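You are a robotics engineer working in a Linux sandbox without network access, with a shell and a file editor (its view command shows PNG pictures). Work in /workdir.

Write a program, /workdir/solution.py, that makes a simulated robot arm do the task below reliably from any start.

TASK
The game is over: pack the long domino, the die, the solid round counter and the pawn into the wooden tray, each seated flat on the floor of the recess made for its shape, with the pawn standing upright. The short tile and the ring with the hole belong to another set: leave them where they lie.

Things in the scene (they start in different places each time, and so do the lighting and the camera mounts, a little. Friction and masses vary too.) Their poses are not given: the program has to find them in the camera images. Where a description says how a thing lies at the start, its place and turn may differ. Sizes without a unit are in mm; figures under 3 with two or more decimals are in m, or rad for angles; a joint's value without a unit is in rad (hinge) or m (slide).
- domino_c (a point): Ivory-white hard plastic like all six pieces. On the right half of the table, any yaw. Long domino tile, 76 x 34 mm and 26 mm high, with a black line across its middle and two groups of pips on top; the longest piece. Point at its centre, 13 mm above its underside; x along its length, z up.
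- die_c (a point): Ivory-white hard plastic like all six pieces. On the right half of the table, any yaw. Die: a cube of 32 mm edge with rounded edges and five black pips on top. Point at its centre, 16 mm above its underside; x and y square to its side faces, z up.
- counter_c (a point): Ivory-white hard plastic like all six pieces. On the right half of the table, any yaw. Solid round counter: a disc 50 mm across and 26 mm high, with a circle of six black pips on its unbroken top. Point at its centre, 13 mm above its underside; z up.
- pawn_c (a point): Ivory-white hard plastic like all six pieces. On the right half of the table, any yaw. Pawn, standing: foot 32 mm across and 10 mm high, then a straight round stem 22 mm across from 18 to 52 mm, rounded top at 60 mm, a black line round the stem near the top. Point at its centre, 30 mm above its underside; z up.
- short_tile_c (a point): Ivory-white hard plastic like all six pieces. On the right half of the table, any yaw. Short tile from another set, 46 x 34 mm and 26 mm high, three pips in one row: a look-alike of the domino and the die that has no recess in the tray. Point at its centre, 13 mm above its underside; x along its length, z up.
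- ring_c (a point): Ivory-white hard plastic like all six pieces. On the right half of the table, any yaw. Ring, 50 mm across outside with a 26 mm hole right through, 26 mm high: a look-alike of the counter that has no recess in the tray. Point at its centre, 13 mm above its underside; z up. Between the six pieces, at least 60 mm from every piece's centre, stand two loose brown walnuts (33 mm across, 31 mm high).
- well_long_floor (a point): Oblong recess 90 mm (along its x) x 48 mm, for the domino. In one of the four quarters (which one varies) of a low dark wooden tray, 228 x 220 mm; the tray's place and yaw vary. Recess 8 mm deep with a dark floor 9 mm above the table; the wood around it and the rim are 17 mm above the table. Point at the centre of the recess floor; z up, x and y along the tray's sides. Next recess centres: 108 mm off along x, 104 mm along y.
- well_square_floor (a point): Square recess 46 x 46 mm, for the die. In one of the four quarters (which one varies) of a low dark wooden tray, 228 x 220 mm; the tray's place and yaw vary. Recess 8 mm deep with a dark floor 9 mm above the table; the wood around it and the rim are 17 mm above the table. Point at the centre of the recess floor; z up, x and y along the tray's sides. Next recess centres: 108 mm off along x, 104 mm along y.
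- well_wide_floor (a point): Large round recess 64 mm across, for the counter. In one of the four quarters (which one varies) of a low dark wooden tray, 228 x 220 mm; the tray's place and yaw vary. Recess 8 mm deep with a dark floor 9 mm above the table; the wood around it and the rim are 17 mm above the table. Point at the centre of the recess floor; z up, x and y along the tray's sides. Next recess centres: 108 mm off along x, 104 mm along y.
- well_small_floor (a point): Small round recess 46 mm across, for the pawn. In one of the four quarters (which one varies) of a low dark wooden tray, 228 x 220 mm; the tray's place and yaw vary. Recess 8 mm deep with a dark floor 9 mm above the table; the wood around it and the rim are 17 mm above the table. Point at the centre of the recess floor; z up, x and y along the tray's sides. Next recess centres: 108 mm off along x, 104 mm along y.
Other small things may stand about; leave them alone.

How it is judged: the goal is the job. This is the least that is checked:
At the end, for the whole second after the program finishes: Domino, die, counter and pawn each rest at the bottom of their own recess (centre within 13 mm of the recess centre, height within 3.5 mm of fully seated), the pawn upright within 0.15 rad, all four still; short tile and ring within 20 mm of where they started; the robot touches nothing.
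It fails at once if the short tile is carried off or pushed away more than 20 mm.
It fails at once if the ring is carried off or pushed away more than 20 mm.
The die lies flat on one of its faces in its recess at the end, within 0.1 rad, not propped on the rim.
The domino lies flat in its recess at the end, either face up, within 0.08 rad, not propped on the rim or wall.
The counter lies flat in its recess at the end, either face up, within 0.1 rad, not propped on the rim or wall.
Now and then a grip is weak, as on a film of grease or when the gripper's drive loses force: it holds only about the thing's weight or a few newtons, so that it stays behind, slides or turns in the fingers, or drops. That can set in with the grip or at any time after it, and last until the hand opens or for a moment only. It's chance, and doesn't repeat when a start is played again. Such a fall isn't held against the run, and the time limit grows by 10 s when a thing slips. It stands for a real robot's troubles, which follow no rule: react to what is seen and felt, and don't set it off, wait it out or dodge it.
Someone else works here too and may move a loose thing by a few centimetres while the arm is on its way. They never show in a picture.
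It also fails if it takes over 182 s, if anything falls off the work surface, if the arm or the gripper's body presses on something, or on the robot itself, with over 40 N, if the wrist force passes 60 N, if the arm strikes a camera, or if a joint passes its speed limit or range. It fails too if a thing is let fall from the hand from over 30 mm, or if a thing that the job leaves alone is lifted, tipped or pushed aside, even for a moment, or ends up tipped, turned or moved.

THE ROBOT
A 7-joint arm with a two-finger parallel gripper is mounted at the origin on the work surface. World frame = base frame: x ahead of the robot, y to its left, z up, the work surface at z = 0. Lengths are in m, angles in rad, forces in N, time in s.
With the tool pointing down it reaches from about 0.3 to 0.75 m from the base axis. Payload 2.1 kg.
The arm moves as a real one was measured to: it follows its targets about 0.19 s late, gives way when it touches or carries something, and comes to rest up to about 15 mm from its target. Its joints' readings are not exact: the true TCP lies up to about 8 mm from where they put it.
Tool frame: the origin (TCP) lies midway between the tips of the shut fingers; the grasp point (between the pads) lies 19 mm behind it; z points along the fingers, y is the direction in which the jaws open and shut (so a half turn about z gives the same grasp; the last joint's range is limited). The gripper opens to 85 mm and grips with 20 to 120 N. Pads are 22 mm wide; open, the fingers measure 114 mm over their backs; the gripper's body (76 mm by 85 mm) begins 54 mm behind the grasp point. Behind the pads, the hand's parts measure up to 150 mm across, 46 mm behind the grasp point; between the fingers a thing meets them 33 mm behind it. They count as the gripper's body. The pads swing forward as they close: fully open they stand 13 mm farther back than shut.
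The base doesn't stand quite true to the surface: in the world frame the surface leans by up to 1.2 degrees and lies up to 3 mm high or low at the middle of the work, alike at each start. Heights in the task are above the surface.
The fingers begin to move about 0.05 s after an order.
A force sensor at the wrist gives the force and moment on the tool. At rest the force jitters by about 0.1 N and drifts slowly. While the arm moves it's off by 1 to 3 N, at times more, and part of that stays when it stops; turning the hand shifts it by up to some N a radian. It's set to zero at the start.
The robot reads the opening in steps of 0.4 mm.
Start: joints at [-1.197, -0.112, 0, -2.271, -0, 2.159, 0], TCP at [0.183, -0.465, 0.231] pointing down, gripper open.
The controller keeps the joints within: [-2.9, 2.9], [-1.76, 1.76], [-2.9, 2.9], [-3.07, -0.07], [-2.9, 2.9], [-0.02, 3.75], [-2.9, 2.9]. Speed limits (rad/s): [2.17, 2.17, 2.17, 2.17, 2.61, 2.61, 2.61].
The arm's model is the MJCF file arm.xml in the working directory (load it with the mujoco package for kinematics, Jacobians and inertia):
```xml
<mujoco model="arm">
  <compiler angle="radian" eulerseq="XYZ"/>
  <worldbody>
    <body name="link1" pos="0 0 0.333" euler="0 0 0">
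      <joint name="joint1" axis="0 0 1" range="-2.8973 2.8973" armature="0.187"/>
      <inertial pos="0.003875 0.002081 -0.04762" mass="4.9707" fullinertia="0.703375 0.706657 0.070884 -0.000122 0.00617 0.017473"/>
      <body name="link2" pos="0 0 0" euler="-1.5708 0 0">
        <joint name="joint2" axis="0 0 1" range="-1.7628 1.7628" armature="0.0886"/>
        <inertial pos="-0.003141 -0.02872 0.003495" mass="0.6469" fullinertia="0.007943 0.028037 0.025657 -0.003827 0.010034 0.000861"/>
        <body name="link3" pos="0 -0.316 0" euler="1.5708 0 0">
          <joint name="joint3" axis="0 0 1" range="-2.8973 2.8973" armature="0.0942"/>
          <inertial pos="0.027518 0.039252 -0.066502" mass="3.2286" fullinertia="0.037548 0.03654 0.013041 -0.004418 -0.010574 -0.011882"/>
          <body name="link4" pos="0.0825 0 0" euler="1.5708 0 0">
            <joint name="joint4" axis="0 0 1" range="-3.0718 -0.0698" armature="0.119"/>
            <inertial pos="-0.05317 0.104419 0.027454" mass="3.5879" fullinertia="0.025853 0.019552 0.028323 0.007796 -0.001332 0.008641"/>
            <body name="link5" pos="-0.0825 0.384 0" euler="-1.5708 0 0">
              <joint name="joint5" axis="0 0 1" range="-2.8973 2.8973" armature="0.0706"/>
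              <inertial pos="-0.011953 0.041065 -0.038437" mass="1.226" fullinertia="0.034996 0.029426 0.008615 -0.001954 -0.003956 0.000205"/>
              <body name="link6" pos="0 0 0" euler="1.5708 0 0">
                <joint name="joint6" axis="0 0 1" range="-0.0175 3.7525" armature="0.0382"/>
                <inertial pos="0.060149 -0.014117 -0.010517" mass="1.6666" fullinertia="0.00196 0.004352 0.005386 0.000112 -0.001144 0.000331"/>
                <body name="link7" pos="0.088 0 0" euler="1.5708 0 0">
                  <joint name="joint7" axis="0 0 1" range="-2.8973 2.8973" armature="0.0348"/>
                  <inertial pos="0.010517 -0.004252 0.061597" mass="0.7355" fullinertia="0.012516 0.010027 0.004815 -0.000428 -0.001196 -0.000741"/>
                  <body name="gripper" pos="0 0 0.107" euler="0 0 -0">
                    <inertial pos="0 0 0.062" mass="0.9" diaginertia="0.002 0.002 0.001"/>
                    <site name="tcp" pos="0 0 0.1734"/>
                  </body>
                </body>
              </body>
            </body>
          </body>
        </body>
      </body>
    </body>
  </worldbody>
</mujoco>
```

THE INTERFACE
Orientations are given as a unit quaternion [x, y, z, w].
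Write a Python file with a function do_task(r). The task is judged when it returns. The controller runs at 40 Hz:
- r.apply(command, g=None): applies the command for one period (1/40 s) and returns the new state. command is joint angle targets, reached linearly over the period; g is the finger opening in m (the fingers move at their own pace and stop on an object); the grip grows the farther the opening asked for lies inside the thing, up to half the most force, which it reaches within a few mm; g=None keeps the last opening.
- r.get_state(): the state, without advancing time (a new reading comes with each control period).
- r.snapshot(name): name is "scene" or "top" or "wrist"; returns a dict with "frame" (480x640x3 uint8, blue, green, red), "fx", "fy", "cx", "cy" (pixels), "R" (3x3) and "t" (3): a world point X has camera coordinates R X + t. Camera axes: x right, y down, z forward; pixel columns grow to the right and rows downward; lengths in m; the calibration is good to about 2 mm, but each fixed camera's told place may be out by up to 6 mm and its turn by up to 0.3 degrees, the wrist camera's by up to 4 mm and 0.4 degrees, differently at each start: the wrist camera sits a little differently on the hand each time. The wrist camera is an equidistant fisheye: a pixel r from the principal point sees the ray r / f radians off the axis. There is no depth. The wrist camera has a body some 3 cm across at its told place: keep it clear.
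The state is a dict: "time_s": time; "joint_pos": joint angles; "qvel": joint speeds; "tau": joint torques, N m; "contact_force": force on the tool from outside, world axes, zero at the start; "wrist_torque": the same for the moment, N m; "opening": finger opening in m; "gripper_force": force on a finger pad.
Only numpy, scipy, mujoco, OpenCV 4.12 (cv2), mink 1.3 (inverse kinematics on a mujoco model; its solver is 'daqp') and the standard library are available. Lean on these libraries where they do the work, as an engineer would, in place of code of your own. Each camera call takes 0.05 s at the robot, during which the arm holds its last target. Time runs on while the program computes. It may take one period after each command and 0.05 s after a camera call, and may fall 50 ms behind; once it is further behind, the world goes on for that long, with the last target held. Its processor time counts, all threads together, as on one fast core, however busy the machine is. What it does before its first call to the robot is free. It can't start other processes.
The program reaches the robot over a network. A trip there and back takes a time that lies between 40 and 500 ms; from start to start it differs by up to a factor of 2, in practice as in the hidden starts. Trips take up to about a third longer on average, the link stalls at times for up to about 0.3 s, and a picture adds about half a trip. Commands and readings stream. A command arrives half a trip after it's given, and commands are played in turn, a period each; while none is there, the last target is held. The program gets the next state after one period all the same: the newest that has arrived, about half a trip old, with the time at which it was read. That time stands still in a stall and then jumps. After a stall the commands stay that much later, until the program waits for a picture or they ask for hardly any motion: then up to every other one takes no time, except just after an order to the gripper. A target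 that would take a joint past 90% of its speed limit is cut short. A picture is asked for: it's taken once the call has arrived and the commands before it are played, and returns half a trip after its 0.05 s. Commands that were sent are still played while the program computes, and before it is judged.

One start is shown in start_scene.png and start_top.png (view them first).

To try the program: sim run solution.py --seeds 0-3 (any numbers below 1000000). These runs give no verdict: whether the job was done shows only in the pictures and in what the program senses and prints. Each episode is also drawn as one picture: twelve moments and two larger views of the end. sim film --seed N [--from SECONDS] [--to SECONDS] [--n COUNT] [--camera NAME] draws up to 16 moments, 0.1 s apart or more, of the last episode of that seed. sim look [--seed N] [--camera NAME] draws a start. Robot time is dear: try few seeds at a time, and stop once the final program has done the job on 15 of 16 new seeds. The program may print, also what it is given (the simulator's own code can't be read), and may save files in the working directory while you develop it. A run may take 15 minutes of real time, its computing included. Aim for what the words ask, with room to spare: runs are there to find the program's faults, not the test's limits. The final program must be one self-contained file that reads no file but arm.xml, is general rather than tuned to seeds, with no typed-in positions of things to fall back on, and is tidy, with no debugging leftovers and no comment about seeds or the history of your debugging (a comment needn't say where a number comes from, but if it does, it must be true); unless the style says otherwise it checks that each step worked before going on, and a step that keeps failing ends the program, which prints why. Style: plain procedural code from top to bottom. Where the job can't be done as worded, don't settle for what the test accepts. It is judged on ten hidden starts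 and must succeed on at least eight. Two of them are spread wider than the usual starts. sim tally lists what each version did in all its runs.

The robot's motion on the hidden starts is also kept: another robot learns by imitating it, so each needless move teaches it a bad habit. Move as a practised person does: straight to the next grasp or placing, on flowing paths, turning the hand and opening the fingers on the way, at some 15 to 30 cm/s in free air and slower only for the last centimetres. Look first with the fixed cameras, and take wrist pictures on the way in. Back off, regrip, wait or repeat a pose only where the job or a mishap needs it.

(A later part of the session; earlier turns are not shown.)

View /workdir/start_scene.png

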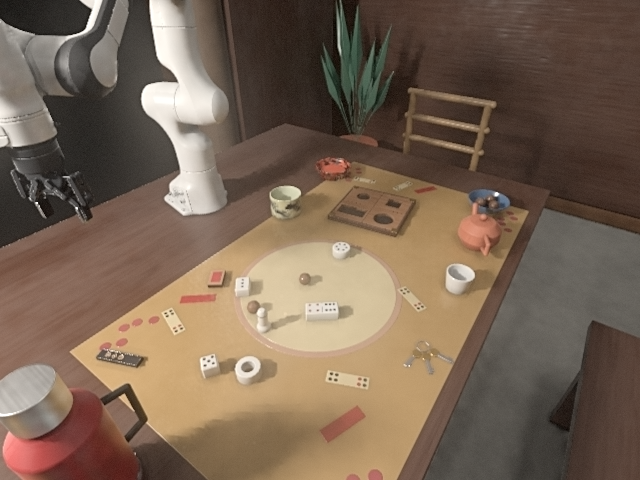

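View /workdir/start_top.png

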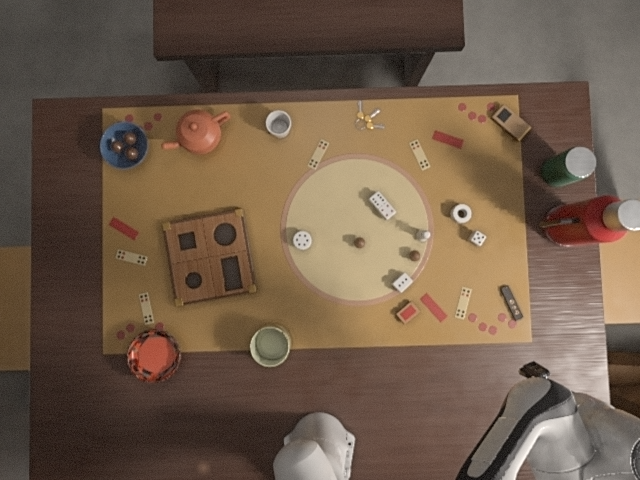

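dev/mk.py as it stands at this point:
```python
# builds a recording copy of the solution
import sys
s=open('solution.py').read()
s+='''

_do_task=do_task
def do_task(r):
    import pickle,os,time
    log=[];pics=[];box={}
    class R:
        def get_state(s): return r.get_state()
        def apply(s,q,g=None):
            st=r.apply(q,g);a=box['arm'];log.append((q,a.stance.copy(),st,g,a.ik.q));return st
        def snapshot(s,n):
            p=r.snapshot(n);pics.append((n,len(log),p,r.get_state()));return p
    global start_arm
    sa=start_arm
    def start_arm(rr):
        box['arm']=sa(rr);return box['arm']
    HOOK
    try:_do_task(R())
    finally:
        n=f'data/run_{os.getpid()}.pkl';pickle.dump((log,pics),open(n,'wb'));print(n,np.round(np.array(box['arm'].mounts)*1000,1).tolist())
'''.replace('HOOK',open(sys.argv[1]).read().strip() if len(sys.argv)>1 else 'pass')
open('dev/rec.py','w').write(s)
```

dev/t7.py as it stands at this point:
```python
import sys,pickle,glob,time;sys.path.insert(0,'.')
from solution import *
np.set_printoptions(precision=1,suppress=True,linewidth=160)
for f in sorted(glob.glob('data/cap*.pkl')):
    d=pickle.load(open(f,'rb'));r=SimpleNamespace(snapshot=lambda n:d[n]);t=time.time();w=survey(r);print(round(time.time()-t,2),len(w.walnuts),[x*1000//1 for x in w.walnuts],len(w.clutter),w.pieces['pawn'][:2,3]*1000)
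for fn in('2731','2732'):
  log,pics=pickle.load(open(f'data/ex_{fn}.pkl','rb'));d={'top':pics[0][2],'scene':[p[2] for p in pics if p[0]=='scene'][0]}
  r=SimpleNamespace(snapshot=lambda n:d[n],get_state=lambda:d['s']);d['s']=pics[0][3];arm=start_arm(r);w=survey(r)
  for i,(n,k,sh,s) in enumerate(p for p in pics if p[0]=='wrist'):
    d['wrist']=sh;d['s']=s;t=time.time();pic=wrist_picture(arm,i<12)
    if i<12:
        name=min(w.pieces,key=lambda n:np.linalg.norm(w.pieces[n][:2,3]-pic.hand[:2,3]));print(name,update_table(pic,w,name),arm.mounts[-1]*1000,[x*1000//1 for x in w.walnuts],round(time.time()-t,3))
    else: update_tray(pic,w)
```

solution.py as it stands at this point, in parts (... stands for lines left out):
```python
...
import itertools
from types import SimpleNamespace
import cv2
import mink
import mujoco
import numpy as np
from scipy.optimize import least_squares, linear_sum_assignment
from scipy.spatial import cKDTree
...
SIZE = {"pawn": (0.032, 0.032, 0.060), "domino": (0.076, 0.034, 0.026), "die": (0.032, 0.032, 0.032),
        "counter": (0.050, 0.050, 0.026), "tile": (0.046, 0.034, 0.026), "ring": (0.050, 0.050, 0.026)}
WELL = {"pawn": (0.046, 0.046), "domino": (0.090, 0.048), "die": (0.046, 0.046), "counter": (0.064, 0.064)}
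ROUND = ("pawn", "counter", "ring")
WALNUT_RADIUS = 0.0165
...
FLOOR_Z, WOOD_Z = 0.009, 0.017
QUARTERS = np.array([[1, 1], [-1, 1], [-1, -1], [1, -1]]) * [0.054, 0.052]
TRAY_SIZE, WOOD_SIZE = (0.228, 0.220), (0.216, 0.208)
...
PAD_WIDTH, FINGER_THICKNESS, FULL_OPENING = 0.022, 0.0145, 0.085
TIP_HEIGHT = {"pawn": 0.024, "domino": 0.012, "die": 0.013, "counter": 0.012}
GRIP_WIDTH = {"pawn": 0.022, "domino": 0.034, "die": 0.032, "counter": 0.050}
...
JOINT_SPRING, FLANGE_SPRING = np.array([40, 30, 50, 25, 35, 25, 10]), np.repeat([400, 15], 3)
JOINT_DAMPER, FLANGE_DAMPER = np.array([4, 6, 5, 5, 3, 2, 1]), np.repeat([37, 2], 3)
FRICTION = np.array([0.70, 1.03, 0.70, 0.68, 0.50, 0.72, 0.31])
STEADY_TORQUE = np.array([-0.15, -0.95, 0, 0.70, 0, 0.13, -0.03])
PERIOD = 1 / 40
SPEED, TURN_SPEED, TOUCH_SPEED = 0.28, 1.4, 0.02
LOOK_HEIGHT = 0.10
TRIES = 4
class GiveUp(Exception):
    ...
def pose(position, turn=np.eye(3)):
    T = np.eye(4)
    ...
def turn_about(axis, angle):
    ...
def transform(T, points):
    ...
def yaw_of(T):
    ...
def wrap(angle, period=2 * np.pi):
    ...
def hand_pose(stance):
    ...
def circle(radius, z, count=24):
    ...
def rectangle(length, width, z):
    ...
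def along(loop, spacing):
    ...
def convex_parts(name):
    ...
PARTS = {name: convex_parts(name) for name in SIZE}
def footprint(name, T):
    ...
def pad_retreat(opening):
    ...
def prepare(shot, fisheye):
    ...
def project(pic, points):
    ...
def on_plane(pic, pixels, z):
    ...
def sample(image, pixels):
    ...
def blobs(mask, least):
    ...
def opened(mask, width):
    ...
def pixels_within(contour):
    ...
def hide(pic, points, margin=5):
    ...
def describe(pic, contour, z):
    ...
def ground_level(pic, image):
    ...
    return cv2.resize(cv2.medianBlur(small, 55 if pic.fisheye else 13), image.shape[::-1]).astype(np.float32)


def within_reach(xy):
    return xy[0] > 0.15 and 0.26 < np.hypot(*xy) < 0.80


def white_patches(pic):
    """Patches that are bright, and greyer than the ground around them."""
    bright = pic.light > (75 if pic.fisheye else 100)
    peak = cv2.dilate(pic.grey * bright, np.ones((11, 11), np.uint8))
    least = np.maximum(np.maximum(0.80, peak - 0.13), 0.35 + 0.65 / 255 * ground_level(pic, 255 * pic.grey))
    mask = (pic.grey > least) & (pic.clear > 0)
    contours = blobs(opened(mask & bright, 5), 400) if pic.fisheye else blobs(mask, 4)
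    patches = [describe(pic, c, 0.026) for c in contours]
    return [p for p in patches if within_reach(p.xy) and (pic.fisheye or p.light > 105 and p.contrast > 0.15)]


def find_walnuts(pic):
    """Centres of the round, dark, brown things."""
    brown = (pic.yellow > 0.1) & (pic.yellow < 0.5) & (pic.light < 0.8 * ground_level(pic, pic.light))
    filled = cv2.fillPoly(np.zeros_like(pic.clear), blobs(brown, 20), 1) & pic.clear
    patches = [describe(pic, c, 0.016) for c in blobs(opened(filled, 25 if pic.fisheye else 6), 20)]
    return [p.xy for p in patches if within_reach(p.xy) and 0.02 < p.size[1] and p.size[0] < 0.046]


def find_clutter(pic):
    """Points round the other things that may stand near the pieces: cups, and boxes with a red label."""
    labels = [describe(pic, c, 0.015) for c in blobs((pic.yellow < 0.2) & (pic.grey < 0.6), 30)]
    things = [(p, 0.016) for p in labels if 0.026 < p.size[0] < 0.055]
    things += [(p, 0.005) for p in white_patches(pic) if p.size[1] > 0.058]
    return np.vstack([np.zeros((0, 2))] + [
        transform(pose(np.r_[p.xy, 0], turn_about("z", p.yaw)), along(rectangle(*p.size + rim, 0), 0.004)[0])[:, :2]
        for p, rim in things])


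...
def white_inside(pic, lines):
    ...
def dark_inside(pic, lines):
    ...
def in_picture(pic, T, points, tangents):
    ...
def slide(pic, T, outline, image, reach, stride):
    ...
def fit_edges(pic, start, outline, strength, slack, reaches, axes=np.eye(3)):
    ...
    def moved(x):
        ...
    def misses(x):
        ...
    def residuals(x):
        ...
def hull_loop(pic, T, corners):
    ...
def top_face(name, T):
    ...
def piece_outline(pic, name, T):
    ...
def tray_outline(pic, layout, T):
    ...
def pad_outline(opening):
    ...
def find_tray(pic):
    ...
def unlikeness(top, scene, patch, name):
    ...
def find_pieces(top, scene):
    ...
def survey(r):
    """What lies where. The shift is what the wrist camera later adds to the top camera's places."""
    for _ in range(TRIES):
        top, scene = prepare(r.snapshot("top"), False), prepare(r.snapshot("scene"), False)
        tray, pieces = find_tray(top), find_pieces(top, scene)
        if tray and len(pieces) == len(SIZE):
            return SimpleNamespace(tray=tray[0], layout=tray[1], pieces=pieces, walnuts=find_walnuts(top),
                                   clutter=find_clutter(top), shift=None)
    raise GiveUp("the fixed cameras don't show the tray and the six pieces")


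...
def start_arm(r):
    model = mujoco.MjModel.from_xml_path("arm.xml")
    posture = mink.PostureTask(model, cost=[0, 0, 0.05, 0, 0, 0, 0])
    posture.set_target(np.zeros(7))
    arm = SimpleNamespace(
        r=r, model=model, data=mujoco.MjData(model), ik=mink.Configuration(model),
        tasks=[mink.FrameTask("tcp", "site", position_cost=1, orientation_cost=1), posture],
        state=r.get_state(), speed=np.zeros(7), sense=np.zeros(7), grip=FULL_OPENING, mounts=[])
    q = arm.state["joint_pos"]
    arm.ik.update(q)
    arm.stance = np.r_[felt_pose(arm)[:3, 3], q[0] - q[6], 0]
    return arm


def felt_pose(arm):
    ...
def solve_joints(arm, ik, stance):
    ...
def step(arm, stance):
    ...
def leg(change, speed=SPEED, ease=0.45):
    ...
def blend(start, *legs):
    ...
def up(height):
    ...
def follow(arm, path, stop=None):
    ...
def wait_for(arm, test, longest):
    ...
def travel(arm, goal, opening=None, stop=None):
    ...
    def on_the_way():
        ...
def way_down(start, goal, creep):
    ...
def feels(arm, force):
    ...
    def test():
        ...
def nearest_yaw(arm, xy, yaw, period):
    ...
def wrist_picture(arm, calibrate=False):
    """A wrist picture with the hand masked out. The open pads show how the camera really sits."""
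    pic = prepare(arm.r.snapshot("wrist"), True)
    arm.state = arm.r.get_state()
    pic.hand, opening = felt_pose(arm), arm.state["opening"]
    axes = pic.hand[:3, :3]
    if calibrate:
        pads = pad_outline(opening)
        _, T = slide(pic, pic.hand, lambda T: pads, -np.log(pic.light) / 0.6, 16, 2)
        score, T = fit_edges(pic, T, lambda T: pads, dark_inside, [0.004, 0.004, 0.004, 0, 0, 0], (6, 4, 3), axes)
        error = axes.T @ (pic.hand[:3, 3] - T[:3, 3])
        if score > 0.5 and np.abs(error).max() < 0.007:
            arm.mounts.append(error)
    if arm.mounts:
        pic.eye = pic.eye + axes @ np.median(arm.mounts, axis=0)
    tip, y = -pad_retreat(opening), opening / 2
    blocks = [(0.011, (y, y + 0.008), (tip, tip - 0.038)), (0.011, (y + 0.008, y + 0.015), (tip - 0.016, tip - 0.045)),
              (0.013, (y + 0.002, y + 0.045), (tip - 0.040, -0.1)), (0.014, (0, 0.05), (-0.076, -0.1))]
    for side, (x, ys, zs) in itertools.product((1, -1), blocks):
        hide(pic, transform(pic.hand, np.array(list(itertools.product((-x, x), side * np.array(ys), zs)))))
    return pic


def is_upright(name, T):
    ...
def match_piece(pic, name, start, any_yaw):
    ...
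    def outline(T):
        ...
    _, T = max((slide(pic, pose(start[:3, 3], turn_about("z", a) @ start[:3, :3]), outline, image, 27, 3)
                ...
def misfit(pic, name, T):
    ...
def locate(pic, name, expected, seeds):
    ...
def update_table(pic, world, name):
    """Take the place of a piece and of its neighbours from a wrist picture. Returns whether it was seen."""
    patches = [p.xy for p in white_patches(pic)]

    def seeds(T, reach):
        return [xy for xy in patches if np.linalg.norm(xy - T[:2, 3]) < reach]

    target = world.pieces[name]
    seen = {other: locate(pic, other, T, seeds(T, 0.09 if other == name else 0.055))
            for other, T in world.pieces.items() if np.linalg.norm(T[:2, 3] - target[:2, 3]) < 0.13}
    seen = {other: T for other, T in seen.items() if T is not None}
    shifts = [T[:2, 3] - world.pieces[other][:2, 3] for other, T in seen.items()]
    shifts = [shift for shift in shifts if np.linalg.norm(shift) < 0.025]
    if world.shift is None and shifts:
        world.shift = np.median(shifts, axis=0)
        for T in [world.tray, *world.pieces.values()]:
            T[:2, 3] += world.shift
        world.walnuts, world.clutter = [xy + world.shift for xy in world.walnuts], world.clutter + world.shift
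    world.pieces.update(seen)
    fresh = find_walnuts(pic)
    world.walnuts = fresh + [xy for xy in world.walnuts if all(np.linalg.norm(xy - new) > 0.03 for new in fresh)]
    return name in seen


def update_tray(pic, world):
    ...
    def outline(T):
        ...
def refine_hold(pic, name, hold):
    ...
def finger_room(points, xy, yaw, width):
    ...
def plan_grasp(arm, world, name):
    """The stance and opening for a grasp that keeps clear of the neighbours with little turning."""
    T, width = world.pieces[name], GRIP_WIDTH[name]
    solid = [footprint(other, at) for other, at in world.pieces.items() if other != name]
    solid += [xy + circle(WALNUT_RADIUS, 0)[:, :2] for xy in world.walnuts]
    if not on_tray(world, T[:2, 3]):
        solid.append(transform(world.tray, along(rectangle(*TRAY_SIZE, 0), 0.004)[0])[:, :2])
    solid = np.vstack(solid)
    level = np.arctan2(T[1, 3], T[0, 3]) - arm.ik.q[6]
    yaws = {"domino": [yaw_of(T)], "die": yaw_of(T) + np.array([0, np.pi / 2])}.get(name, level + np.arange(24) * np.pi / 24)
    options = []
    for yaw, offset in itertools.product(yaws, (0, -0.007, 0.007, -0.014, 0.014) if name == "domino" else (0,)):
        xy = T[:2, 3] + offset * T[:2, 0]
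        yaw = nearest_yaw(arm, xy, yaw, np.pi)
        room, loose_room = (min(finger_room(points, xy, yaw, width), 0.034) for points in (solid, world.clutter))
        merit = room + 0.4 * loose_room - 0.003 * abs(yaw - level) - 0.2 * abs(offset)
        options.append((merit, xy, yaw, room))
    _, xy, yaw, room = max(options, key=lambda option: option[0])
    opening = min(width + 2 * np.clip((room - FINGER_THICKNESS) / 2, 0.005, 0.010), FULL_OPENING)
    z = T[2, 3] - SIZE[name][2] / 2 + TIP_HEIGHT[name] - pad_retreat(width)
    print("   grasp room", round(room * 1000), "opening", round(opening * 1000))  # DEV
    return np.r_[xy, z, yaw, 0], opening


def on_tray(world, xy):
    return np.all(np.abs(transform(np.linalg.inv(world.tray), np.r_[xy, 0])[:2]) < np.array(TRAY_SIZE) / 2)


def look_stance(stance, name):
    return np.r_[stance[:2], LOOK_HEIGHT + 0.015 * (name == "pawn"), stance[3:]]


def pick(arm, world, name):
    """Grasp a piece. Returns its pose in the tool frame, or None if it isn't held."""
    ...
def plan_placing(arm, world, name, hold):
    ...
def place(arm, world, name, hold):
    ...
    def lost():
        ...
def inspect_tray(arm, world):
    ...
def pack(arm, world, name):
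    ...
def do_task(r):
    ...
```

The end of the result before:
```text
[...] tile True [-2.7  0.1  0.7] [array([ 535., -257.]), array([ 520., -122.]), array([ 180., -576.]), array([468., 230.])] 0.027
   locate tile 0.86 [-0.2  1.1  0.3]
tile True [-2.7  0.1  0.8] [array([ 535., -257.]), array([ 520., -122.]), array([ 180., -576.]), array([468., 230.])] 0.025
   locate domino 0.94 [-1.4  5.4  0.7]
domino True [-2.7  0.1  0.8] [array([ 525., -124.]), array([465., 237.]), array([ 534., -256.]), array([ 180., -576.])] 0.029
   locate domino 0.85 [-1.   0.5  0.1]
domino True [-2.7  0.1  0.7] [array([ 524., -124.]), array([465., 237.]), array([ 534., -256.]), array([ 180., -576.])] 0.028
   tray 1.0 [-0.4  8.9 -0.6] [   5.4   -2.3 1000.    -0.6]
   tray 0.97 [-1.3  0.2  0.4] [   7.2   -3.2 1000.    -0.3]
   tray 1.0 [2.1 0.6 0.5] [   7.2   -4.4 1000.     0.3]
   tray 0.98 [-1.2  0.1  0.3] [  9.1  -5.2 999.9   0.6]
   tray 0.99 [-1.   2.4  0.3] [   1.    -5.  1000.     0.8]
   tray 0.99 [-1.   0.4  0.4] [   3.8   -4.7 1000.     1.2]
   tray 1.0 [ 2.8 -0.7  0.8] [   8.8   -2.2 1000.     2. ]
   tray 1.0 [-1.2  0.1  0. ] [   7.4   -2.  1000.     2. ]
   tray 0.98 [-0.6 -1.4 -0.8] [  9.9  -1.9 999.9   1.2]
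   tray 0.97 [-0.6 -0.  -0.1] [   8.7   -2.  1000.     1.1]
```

```bash
cd /workdir; cat > dev/t8.py <<'E'
import sys,pickle,glob,time;sys.path.insert(0,'.')
from solution import *
rows=[]
for f in sorted(glob.glob('data/cap*.pkl'))[::2]:
    sh=pickle.load(open(f,'rb'))['top'];pic=prepare(sh,False);c=lambda a:cv2.applyColorMap(np.uint8(np.clip(a*255,0,255)),cv2.COLORMAP_JET)
    rows.append(np.hstack([i[170:320,290:520] for i in (sh['frame'],c(pic.yellow),c(pic.light/ground_level(pic,pic.light)),c(pic.grey))]))
cv2.imwrite('pics/a.png',cv2.resize(np.vstack(rows),None,fx=2,fy=2,interpolation=0))
E
python dev/t8.py
```

View /workdir/pics/a.png

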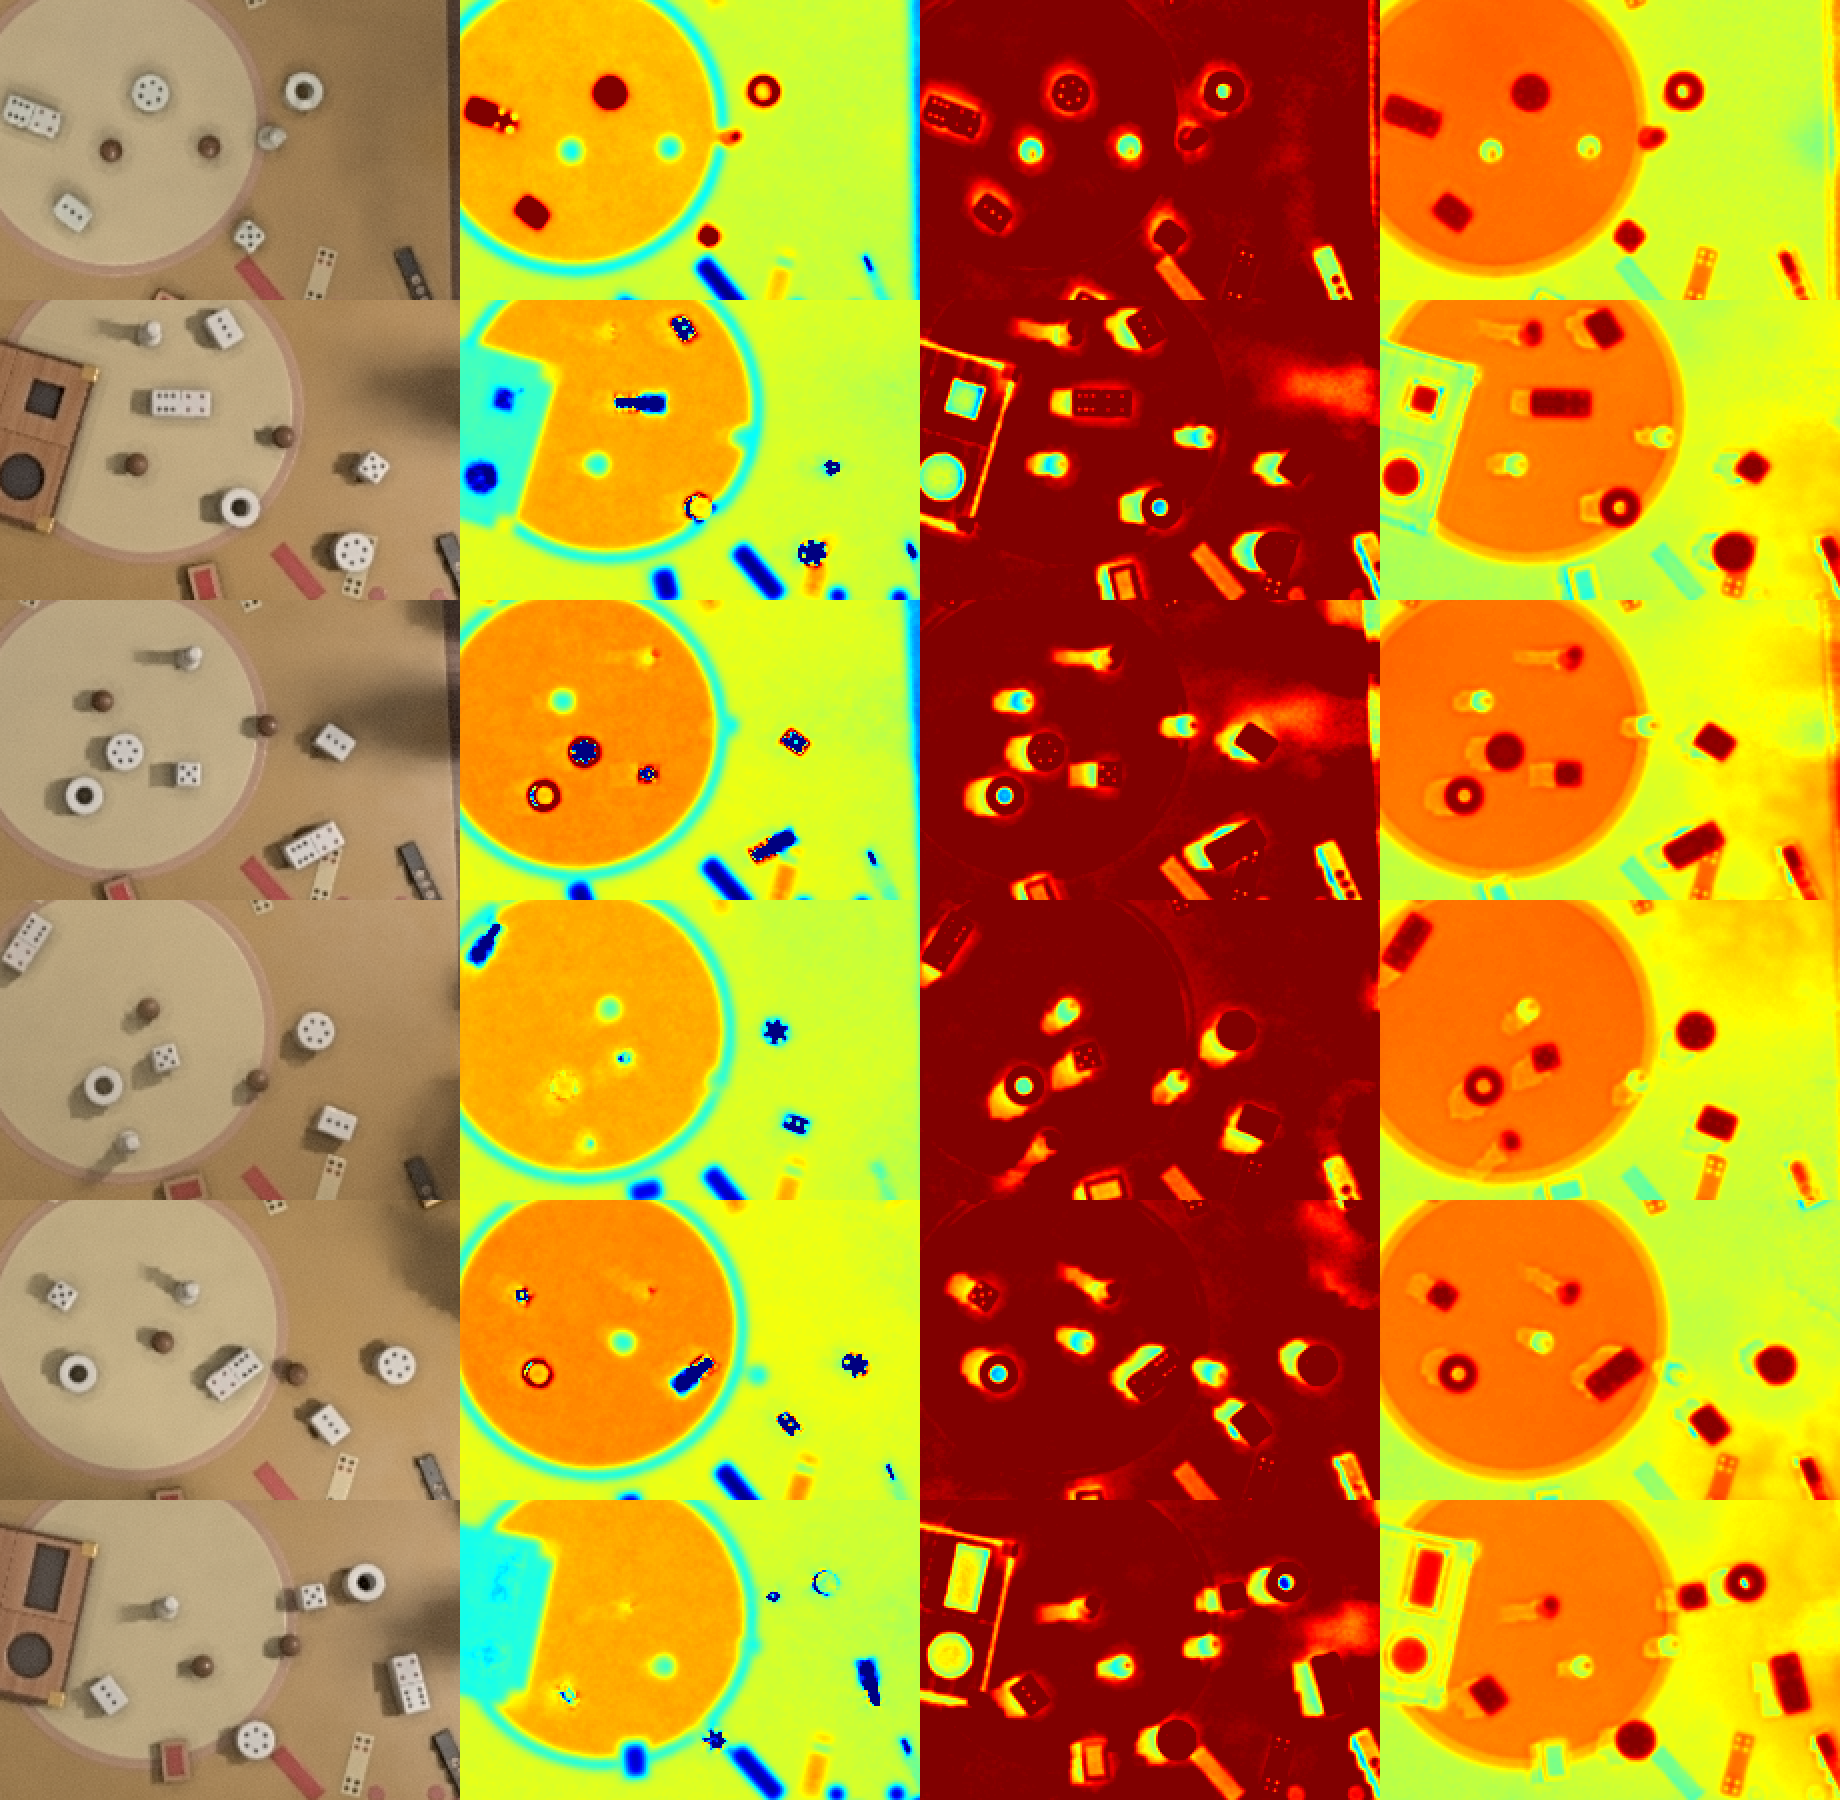

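```bash
cd /workdir; python - <<'E'
s=open('solution.py').read()
a=s.index('def find_walnuts');b=s.index('def find_clutter')
s=s[:a]+'''def find_walnuts(pic, tray):
    """Centres of the round, dark, brown things. From afar only their middles look brown."""
    brown = (np.abs(pic.yellow - 0.34) < 0.18) & (pic.grey < 0.8) & (pic.light < 0.8 * ground_level(pic, pic.light))
    filled = cv2.fillPoly(np.zeros_like(pic.clear), blobs(brown, 10), 1) & pic.clear
    patches = [describe(pic, c, 0.016) for c in blobs(opened(filled, 25 if pic.fisheye else 4), 10)]
    return [p.xy for p in patches if within_reach(p.xy) and not on_tray(tray, p.xy)
            and 0.55 * p.size[0] < p.size[1] and p.size[0] < 0.046]


'''+s[b:]
a=s.index('def on_tray');b=s.index('def look_stance')
s=s[:a]+s[b:]
s=s.replace('''def white_patches''','''def on_tray(tray, xy):
    return np.all(np.abs(transform(np.linalg.inv(tray), np.r_[xy, 0])[:2]) < np.array(TRAY_SIZE) / 2)


def white_patches''',1)
s=s.replace("find_walnuts(top)","find_walnuts(top, tray[0])").replace("find_walnuts(pic)\n","find_walnuts(pic, world.tray)\n").replace("on_tray(world, T","on_tray(world.tray, T")
s=s.replace('''    arm.stance = np.r_[felt_pose(arm)[:3, 3], q[0] - q[6], 0]
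''','''    arm.stance = np.r_[felt_pose(arm)[:3, 3], q[0] - q[6], 0]
    shot = r.snapshot("wrist")
    arm.camera_from_tool = pose(shot["t"], shot["R"]) @ felt_pose(arm)
''')
s=s.replace('''    pic.hand, opening = felt_pose(arm), arm.state["opening"]
''','''    pic.hand, opening = pose(pic.eye, pic.R.T) @ arm.camera_from_tool, arm.state["opening"]
''')
open('solution.py','w').write(s)
E
sed -i "s/d\['s'\]=pics\[0\]\[3\];arm/d['s']=pics[0][3];d['wrist']=pickle.load(open(sorted(glob.glob('data\/cap*'))[0],'rb'))['wrist'];arm/" dev/t7.py; python dev/t7.py | grep -v '^ ' | cut -c1-200; python dev/mk.py; sim run dev/rec.py --seeds 0-1
```

```text
0.11 4 [array([ 160., -577.]), array([226., 196.]), array([ 512., -111.]), array([ 519., -243.])] 326 [ 533.3 -314.5]
0.16 7 [array([ 163., -598.]), array([188., 525.]), array([ 229., -388.]), array([295., 489.]), array([ 386., -236.]), array([ 465., -311.]), array([ 589., -269.])] 224 [ 406.6 -508.6]
0.12 5 [array([ 189., -183.]), array([ 231., -386.]), array([290., 522.]), array([ 481., -109.]), array([ 517., -303.])] 152 [ 654.5 -125.6]
0.1 3 [array([286., 445.]), array([ 425., -278.]), array([ 503., -132.])] 45 [ 326.6 -288.2]
0.11 5 [array([ 163., -589.]), array([194., 506.]), array([225., 521.]), array([ 549., -326.]), array([ 589., -102.])] 311 [ 644.3 -222. ]
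0.11 4 [array([ 166., -543.]), array([234., 339.]), array([441., 226.]), array([ 542., -167.])] 196 [516.5   7.3]
0.12 9 [array([ 162., -562.]), array([ 181., -287.]), array([ 231., -296.]), array([ 305., -505.]), array([ 321., -543.]), array([ 342., -213.]), array([375., 209.]), array([ 483., -310.]), array([ 58
0.12 7 [array([ 168., -551.]), array([ 230., -390.]), array([ 302., -534.]), array([399., 154.]), array([ 439., -289.]), array([ 531., -287.]), array([ 544., -129.])] 149 [ 658.8 -233.7]
0.13 4 [array([ 164., -551.]), array([315., 422.]), array([ 501., -328.]), array([ 539., -160.])] 96 [ 605.8 -186.6]
0.13 7 [array([ 169., -221.]), array([205., 364.]), array([ 229., -392.]), array([ 300., -535.]), array([ 471., -310.]), array([ 580., -448.]), array([ 575., -108.])] 190 [ 566.9 -170.1]
0.11 9 [array([ 175., -587.]), array([ 166., -545.]), array([225., 355.]), array([ 218., -273.]), array([ 228., -387.]), array([ 351., -131.]), array([ 379., -226.]), array([ 481., -200.]), array([ 50
0.16 6 [array([ 155., -559.]), array([ 218., -189.]), array([221., 189.]), array([222., 511.]), array([ 570., -125.]), array([ 611., -417.])] 256 [ 477.8 -402.2]
counter True [-3.3  3.9  1.3] [array([ 429., -296.]), array([288., 436.]), array([ 506., -141.])] 0.041
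counter True [-3.3  3.9  1.3] [array([ 429., -294.]), array([288., 436.]), array([ 506., -141.])] 0.067
pawn True [-3.1  4.   1.3] [array([ 429., -294.]), array([288., 436.]), array([ 506., -141.])] 0.03
pawn True [-3.1  4.   1.4] [array([ 431., -291.]), array([288., 436.]), array([ 506., -141.])] 0.03
domino True [-3.1  4.   1.3] [array([ 432., -290.]), array([ 506., -137.]), array([288., 436.])] 0.05
domino True [-3.   4.   1.4] [array([ 430., -289.]), array([ 506., -135.]), array([288., 436.])] 0.063
tile True [-3.4  3.8  1.1] [array([ 508., -139.]), array([ 433., -295.]), array([288., 436.])] 0.052
tile True [-3.4  3.8  1.1] [array([ 507., -138.]), array([ 435., -289.]), array([288., 436.])] 0.059
die True [-3.3  3.9  1.1] [array([ 508., -139.]), array([ 435., -289.]), array([288., 436.])] 0.04
die True [-3.4  3.9  1.2] [array([ 508., -139.]), array([ 435., -289.]), array([288., 436.])] 0.04
ring True [-3.3  3.9  1.4] [array([ 512., -136.]), array([ 435., -291.]), array([288., 436.])] 0.033
ring True [-3.3  3.9  1.3] [array([ 434., -283.]), array([ 512., -136.]), array([288., 436.])] 0.033
ring True [-2.8  0.1  0.6] [array([ 525., -257.]), array([ 166., -595.]), array([231., 178.]), array([ 517., -129.])] 0.051
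ring True [-2.8  0.2  0.6] [array([ 524., -255.]), array([ 166., -595.]), array([231., 178.]), array([ 517., -129.])] 0.04
pawn True [-2.6  0.2  0.8] [array([ 525., -256.]), array([ 166., -595.]), array([231., 178.]), array([ 517., -129.])] 0.046
pawn True [-2.5  0.2  0.9] [array([ 525., -255.]), array([ 166., -595.]), array([231., 178.]), array([ 517., -129.])] 0.041
die True [-2.5  0.2  0.9] [array([ 527., -255.]), array([ 518., -121.]), array([ 166., -595.]), array([231., 178.])] 0.032
die True [-2.5  0.2  0.9] [array([ 528., -253.]), array([ 518., -119.]), array([ 166., -595.]), array([231., 178.])] 0.033
counter True [-2.7  0.1  0.7] [array([ 521., -123.]), array([ 529., -257.]), array([ 166., -595.]), array([231., 178.])] 0.031
counter True [-2.7  0.1  0.7] [array([ 520., -122.]), array([ 528., -256.]), array([ 166., -595.]), array([231., 178.])] 0.032
tile True [-2.8  0.2  0.5] [array([ 534., -258.]), array([ 520., -122.]), array([ 166., -595.]), array([231., 178.])] 0.034
tile True [-2.7  0.1  0.8] [array([ 534., -258.]), array([ 520., -122.]), array([ 166., -595.]), array([231., 178.])] 0.035
domino True [-2.8  0.1  0.7] [array([ 525., -123.]), array([ 534., -258.]), array([ 166., -595.]), array([231., 178.])] 0.038
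domino True [-2.7  0.1  0.7] [array([ 524., -123.]), array([ 534., -258.]), array([ 166., -595.]), array([231., 178.])] 0.035
seed 0: ran (41.54 s, 0.2 s of it while the program computed)
  peaks (forces smoothed over 0.04 s; joint_speed as a share of its limit): {'wrist_N': 7.8, 'joint_speed': 0.46}
  printed:
    pawn 0.0
       grasp room 34 opening 42
       locate pawn 0.96 [ 0.6 -9.7 -0.7]
       grasp room 34 opening 42
       grip [ 1.3 -0.1  1.4] 0.02112 32.88375501777922
       hold 0.43 [-1.5  0.6 -0.9] [-0.    -0.014 -0.   ]
       tray 1.0 [ 6.   4.7 -0. ] [-10.3   0.  999.9  -0. ]
       touch [ 0.6 -1.  -5.2] [-2.  -1.4  3. ] -11.5
    die 9.6
       grasp room 34 opening 52
       locate die 0.84 [1.2 4.2 0.5]
       locate tile 0.79 [3.3 1.1 1.4]
       grasp room 34 opening 52
       grip [1.1 0.1 0.9] 0.03072 62.42440223693848
       hold 0.67 [1.5 0.3 0.9] [0.    0.008 0.   ]
       tray 0.99 [-0.7  2.8  2.3] [-1.170e+01 -3.000e-01  9.999e+02  2.300e+00]
       touch [ 2.1  0.  -1.7] [-2.1 -2.1  3.8] -7.3
    domino 18.7833
       grasp room 34 opening 54
       locate domino 0.86 [2.9 1.9 2.4]
       locate counter 0.93 [3.9 0.5 2.9]
       locate tile -1.0 [0. 0. 0.]
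       grasp room 34 opening 54
       grip [0.  0.2 0.4] 0.033024 41.165632009506226
       hold 0.73 [-0.2 -0.3 -3.7] [-0.    -0.066  0.   ]
       tray 0.92 [-0.2 -0.5 -0.8] [-5.0e-01 -4.2e+00  1.0e+03  1.5e+00]
       touch [1.1 0.2 3.7] [-0.7 -1.5  4.1] -4.5
    counter 28.0583
       grasp room 34 opening 70
       locate counter 0.96 [-2.4  0.9  0.5]
       grasp room 34 opening 70
       grip [0.  1.2 0.6] 0.048 63.340444564819336
       hold 0.86 [2.1 0.1 1.1] [0.    0.007 0.   ]
       tray 0.99 [1.8 1.3 0.2] [  -3.3   -9.  1000.     1.7]
       touch [ 0.8 -0.6 -1.8] [-0.3 -2.3  0.9] -5.0
       tray 1.0 [ 1.4 -0.1 -0.4] [  -1.2   -9.4 1000.     1.3]
       locate domino 0.47 [-0.2  0.3  1.3]
       locate counter 0.9 [ 4.  -1.6  2.1]
       locate die 0.88 [ 4.1 -2.   0.8]
       locate pawn 0.96 [-0.6 -4.3  0.4]
    astray []
    data/run_9665.pkl [[-2.8, 4.1, 1.9], [-3.0, 4.0, 1.3], [-3.1, 3.9, 1.0], [-3.3, 3.9, 1.1]]
seed 1: ran (42.35 s, 0.17 s of it while the program computed)
  peaks (forces smoothed over 0.04 s; joint_speed as a share of its limit): {'wrist_N': 8.29, 'joint_speed': 0.49}
  printed:
    pawn 0.0
       grasp room 34 opening 42
       locate pawn 0.91 [  9.1 -24.6  -0.5]
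       locate ring 0.92 [  6.5 -17.6   3.4]
       grasp room 34 opening 42
       grip [ 0.8 -0.2  1. ] 0.020352000000000002 60.18306295045477
       hold 0.72 [-1.5  0.7 -1.4] [ 0.    -0.015  0.   ]
       tray 1.0 [ 3.6 10.6  0.4] [1.1e+00 1.0e+00 1.0e+03 4.0e-01]
       touch [ 0.9  0.5 -1.4] [-0.5  0.7  2.1] -6.8
    domino 10.5083
       grasp room 34 opening 54
       locate domino 0.86 [3.4 5.2 1.2]
       grasp room 34 opening 54
       grip [ 1.1 -0.3  1.4] 0.03264 62.135077714920044
       hold 0.81 [ 0.7 -0.1 -0.7] [ 0.     0.007 -0.   ]
       tray 0.99 [ 1.3 -1.3  0.4] [ 7.6e+00 -3.0e+00  1.0e+03  7.0e-01]
       touch [-0.1 -0.8  0.4] [0.3 0.9 0.5] -4.5
    counter 18.7083
       grasp room 34 opening 70
       locate counter 0.9 [ 0.4  3.8 -0.4]
       grasp room 34 opening 70
       grip [ 0.8 -0.1  0.7] 0.049152 24.597660899162292
       hold 0.71 [-1.5  0.5 -1.4] [-0.     0.005  0.   ]
       tray 1.0 [-0.5  2.2  1. ] [   2.1   -4.8 1000.     1.7]
       touch [ 0.9 -1.1  0.2] [-2.1 -1.1  5.2] -6.0
    die 28.6417
       grasp room 34 opening 52
       locate die 0.75 [-1.3  3.7  0.7]
       grasp room 34 opening 52
       grip [ 1.1 -0.5  1.5] 0.031104 60.456204414367676
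       hold 0.78 [ 0.2  0.4 -0.6] [-0.     0.043  0.   ]
       tray 0.98 [-0.7 -3.1 -2.2] [ 5.8e+00 -4.8e+00  1.0e+03 -5.0e-01]
       touch [ 0.1 -0.6 -2.1] [-2.   0.2  4.3] -6.0
       tray 0.98 [2.4 0.3 0.5] [   6.    -3.3 1000.    -0. ]
       locate domino 0.81 [ 1.4 -1.1  2.1]
       locate counter 1.0 [ 2.1 -1.6  2.8]
       locate die 0.95 [-0.2 -1.8 -0.5]
       locate pawn 1.0 [ 0.7 -0.7 -0.2]
    astray []
    data/run_9663.pkl [[-2.6, 0.1, 0.7], [-2.6, 0.2, 0.6], [-2.9, 0.1, 0.5], [-2.7, 0.1, 0.5]]
seed 0 drawn, picture: /workdir/pics/film_16_0.png
seed 1 drawn, picture: /workdir/pics/film_16_1.png
2 run
```

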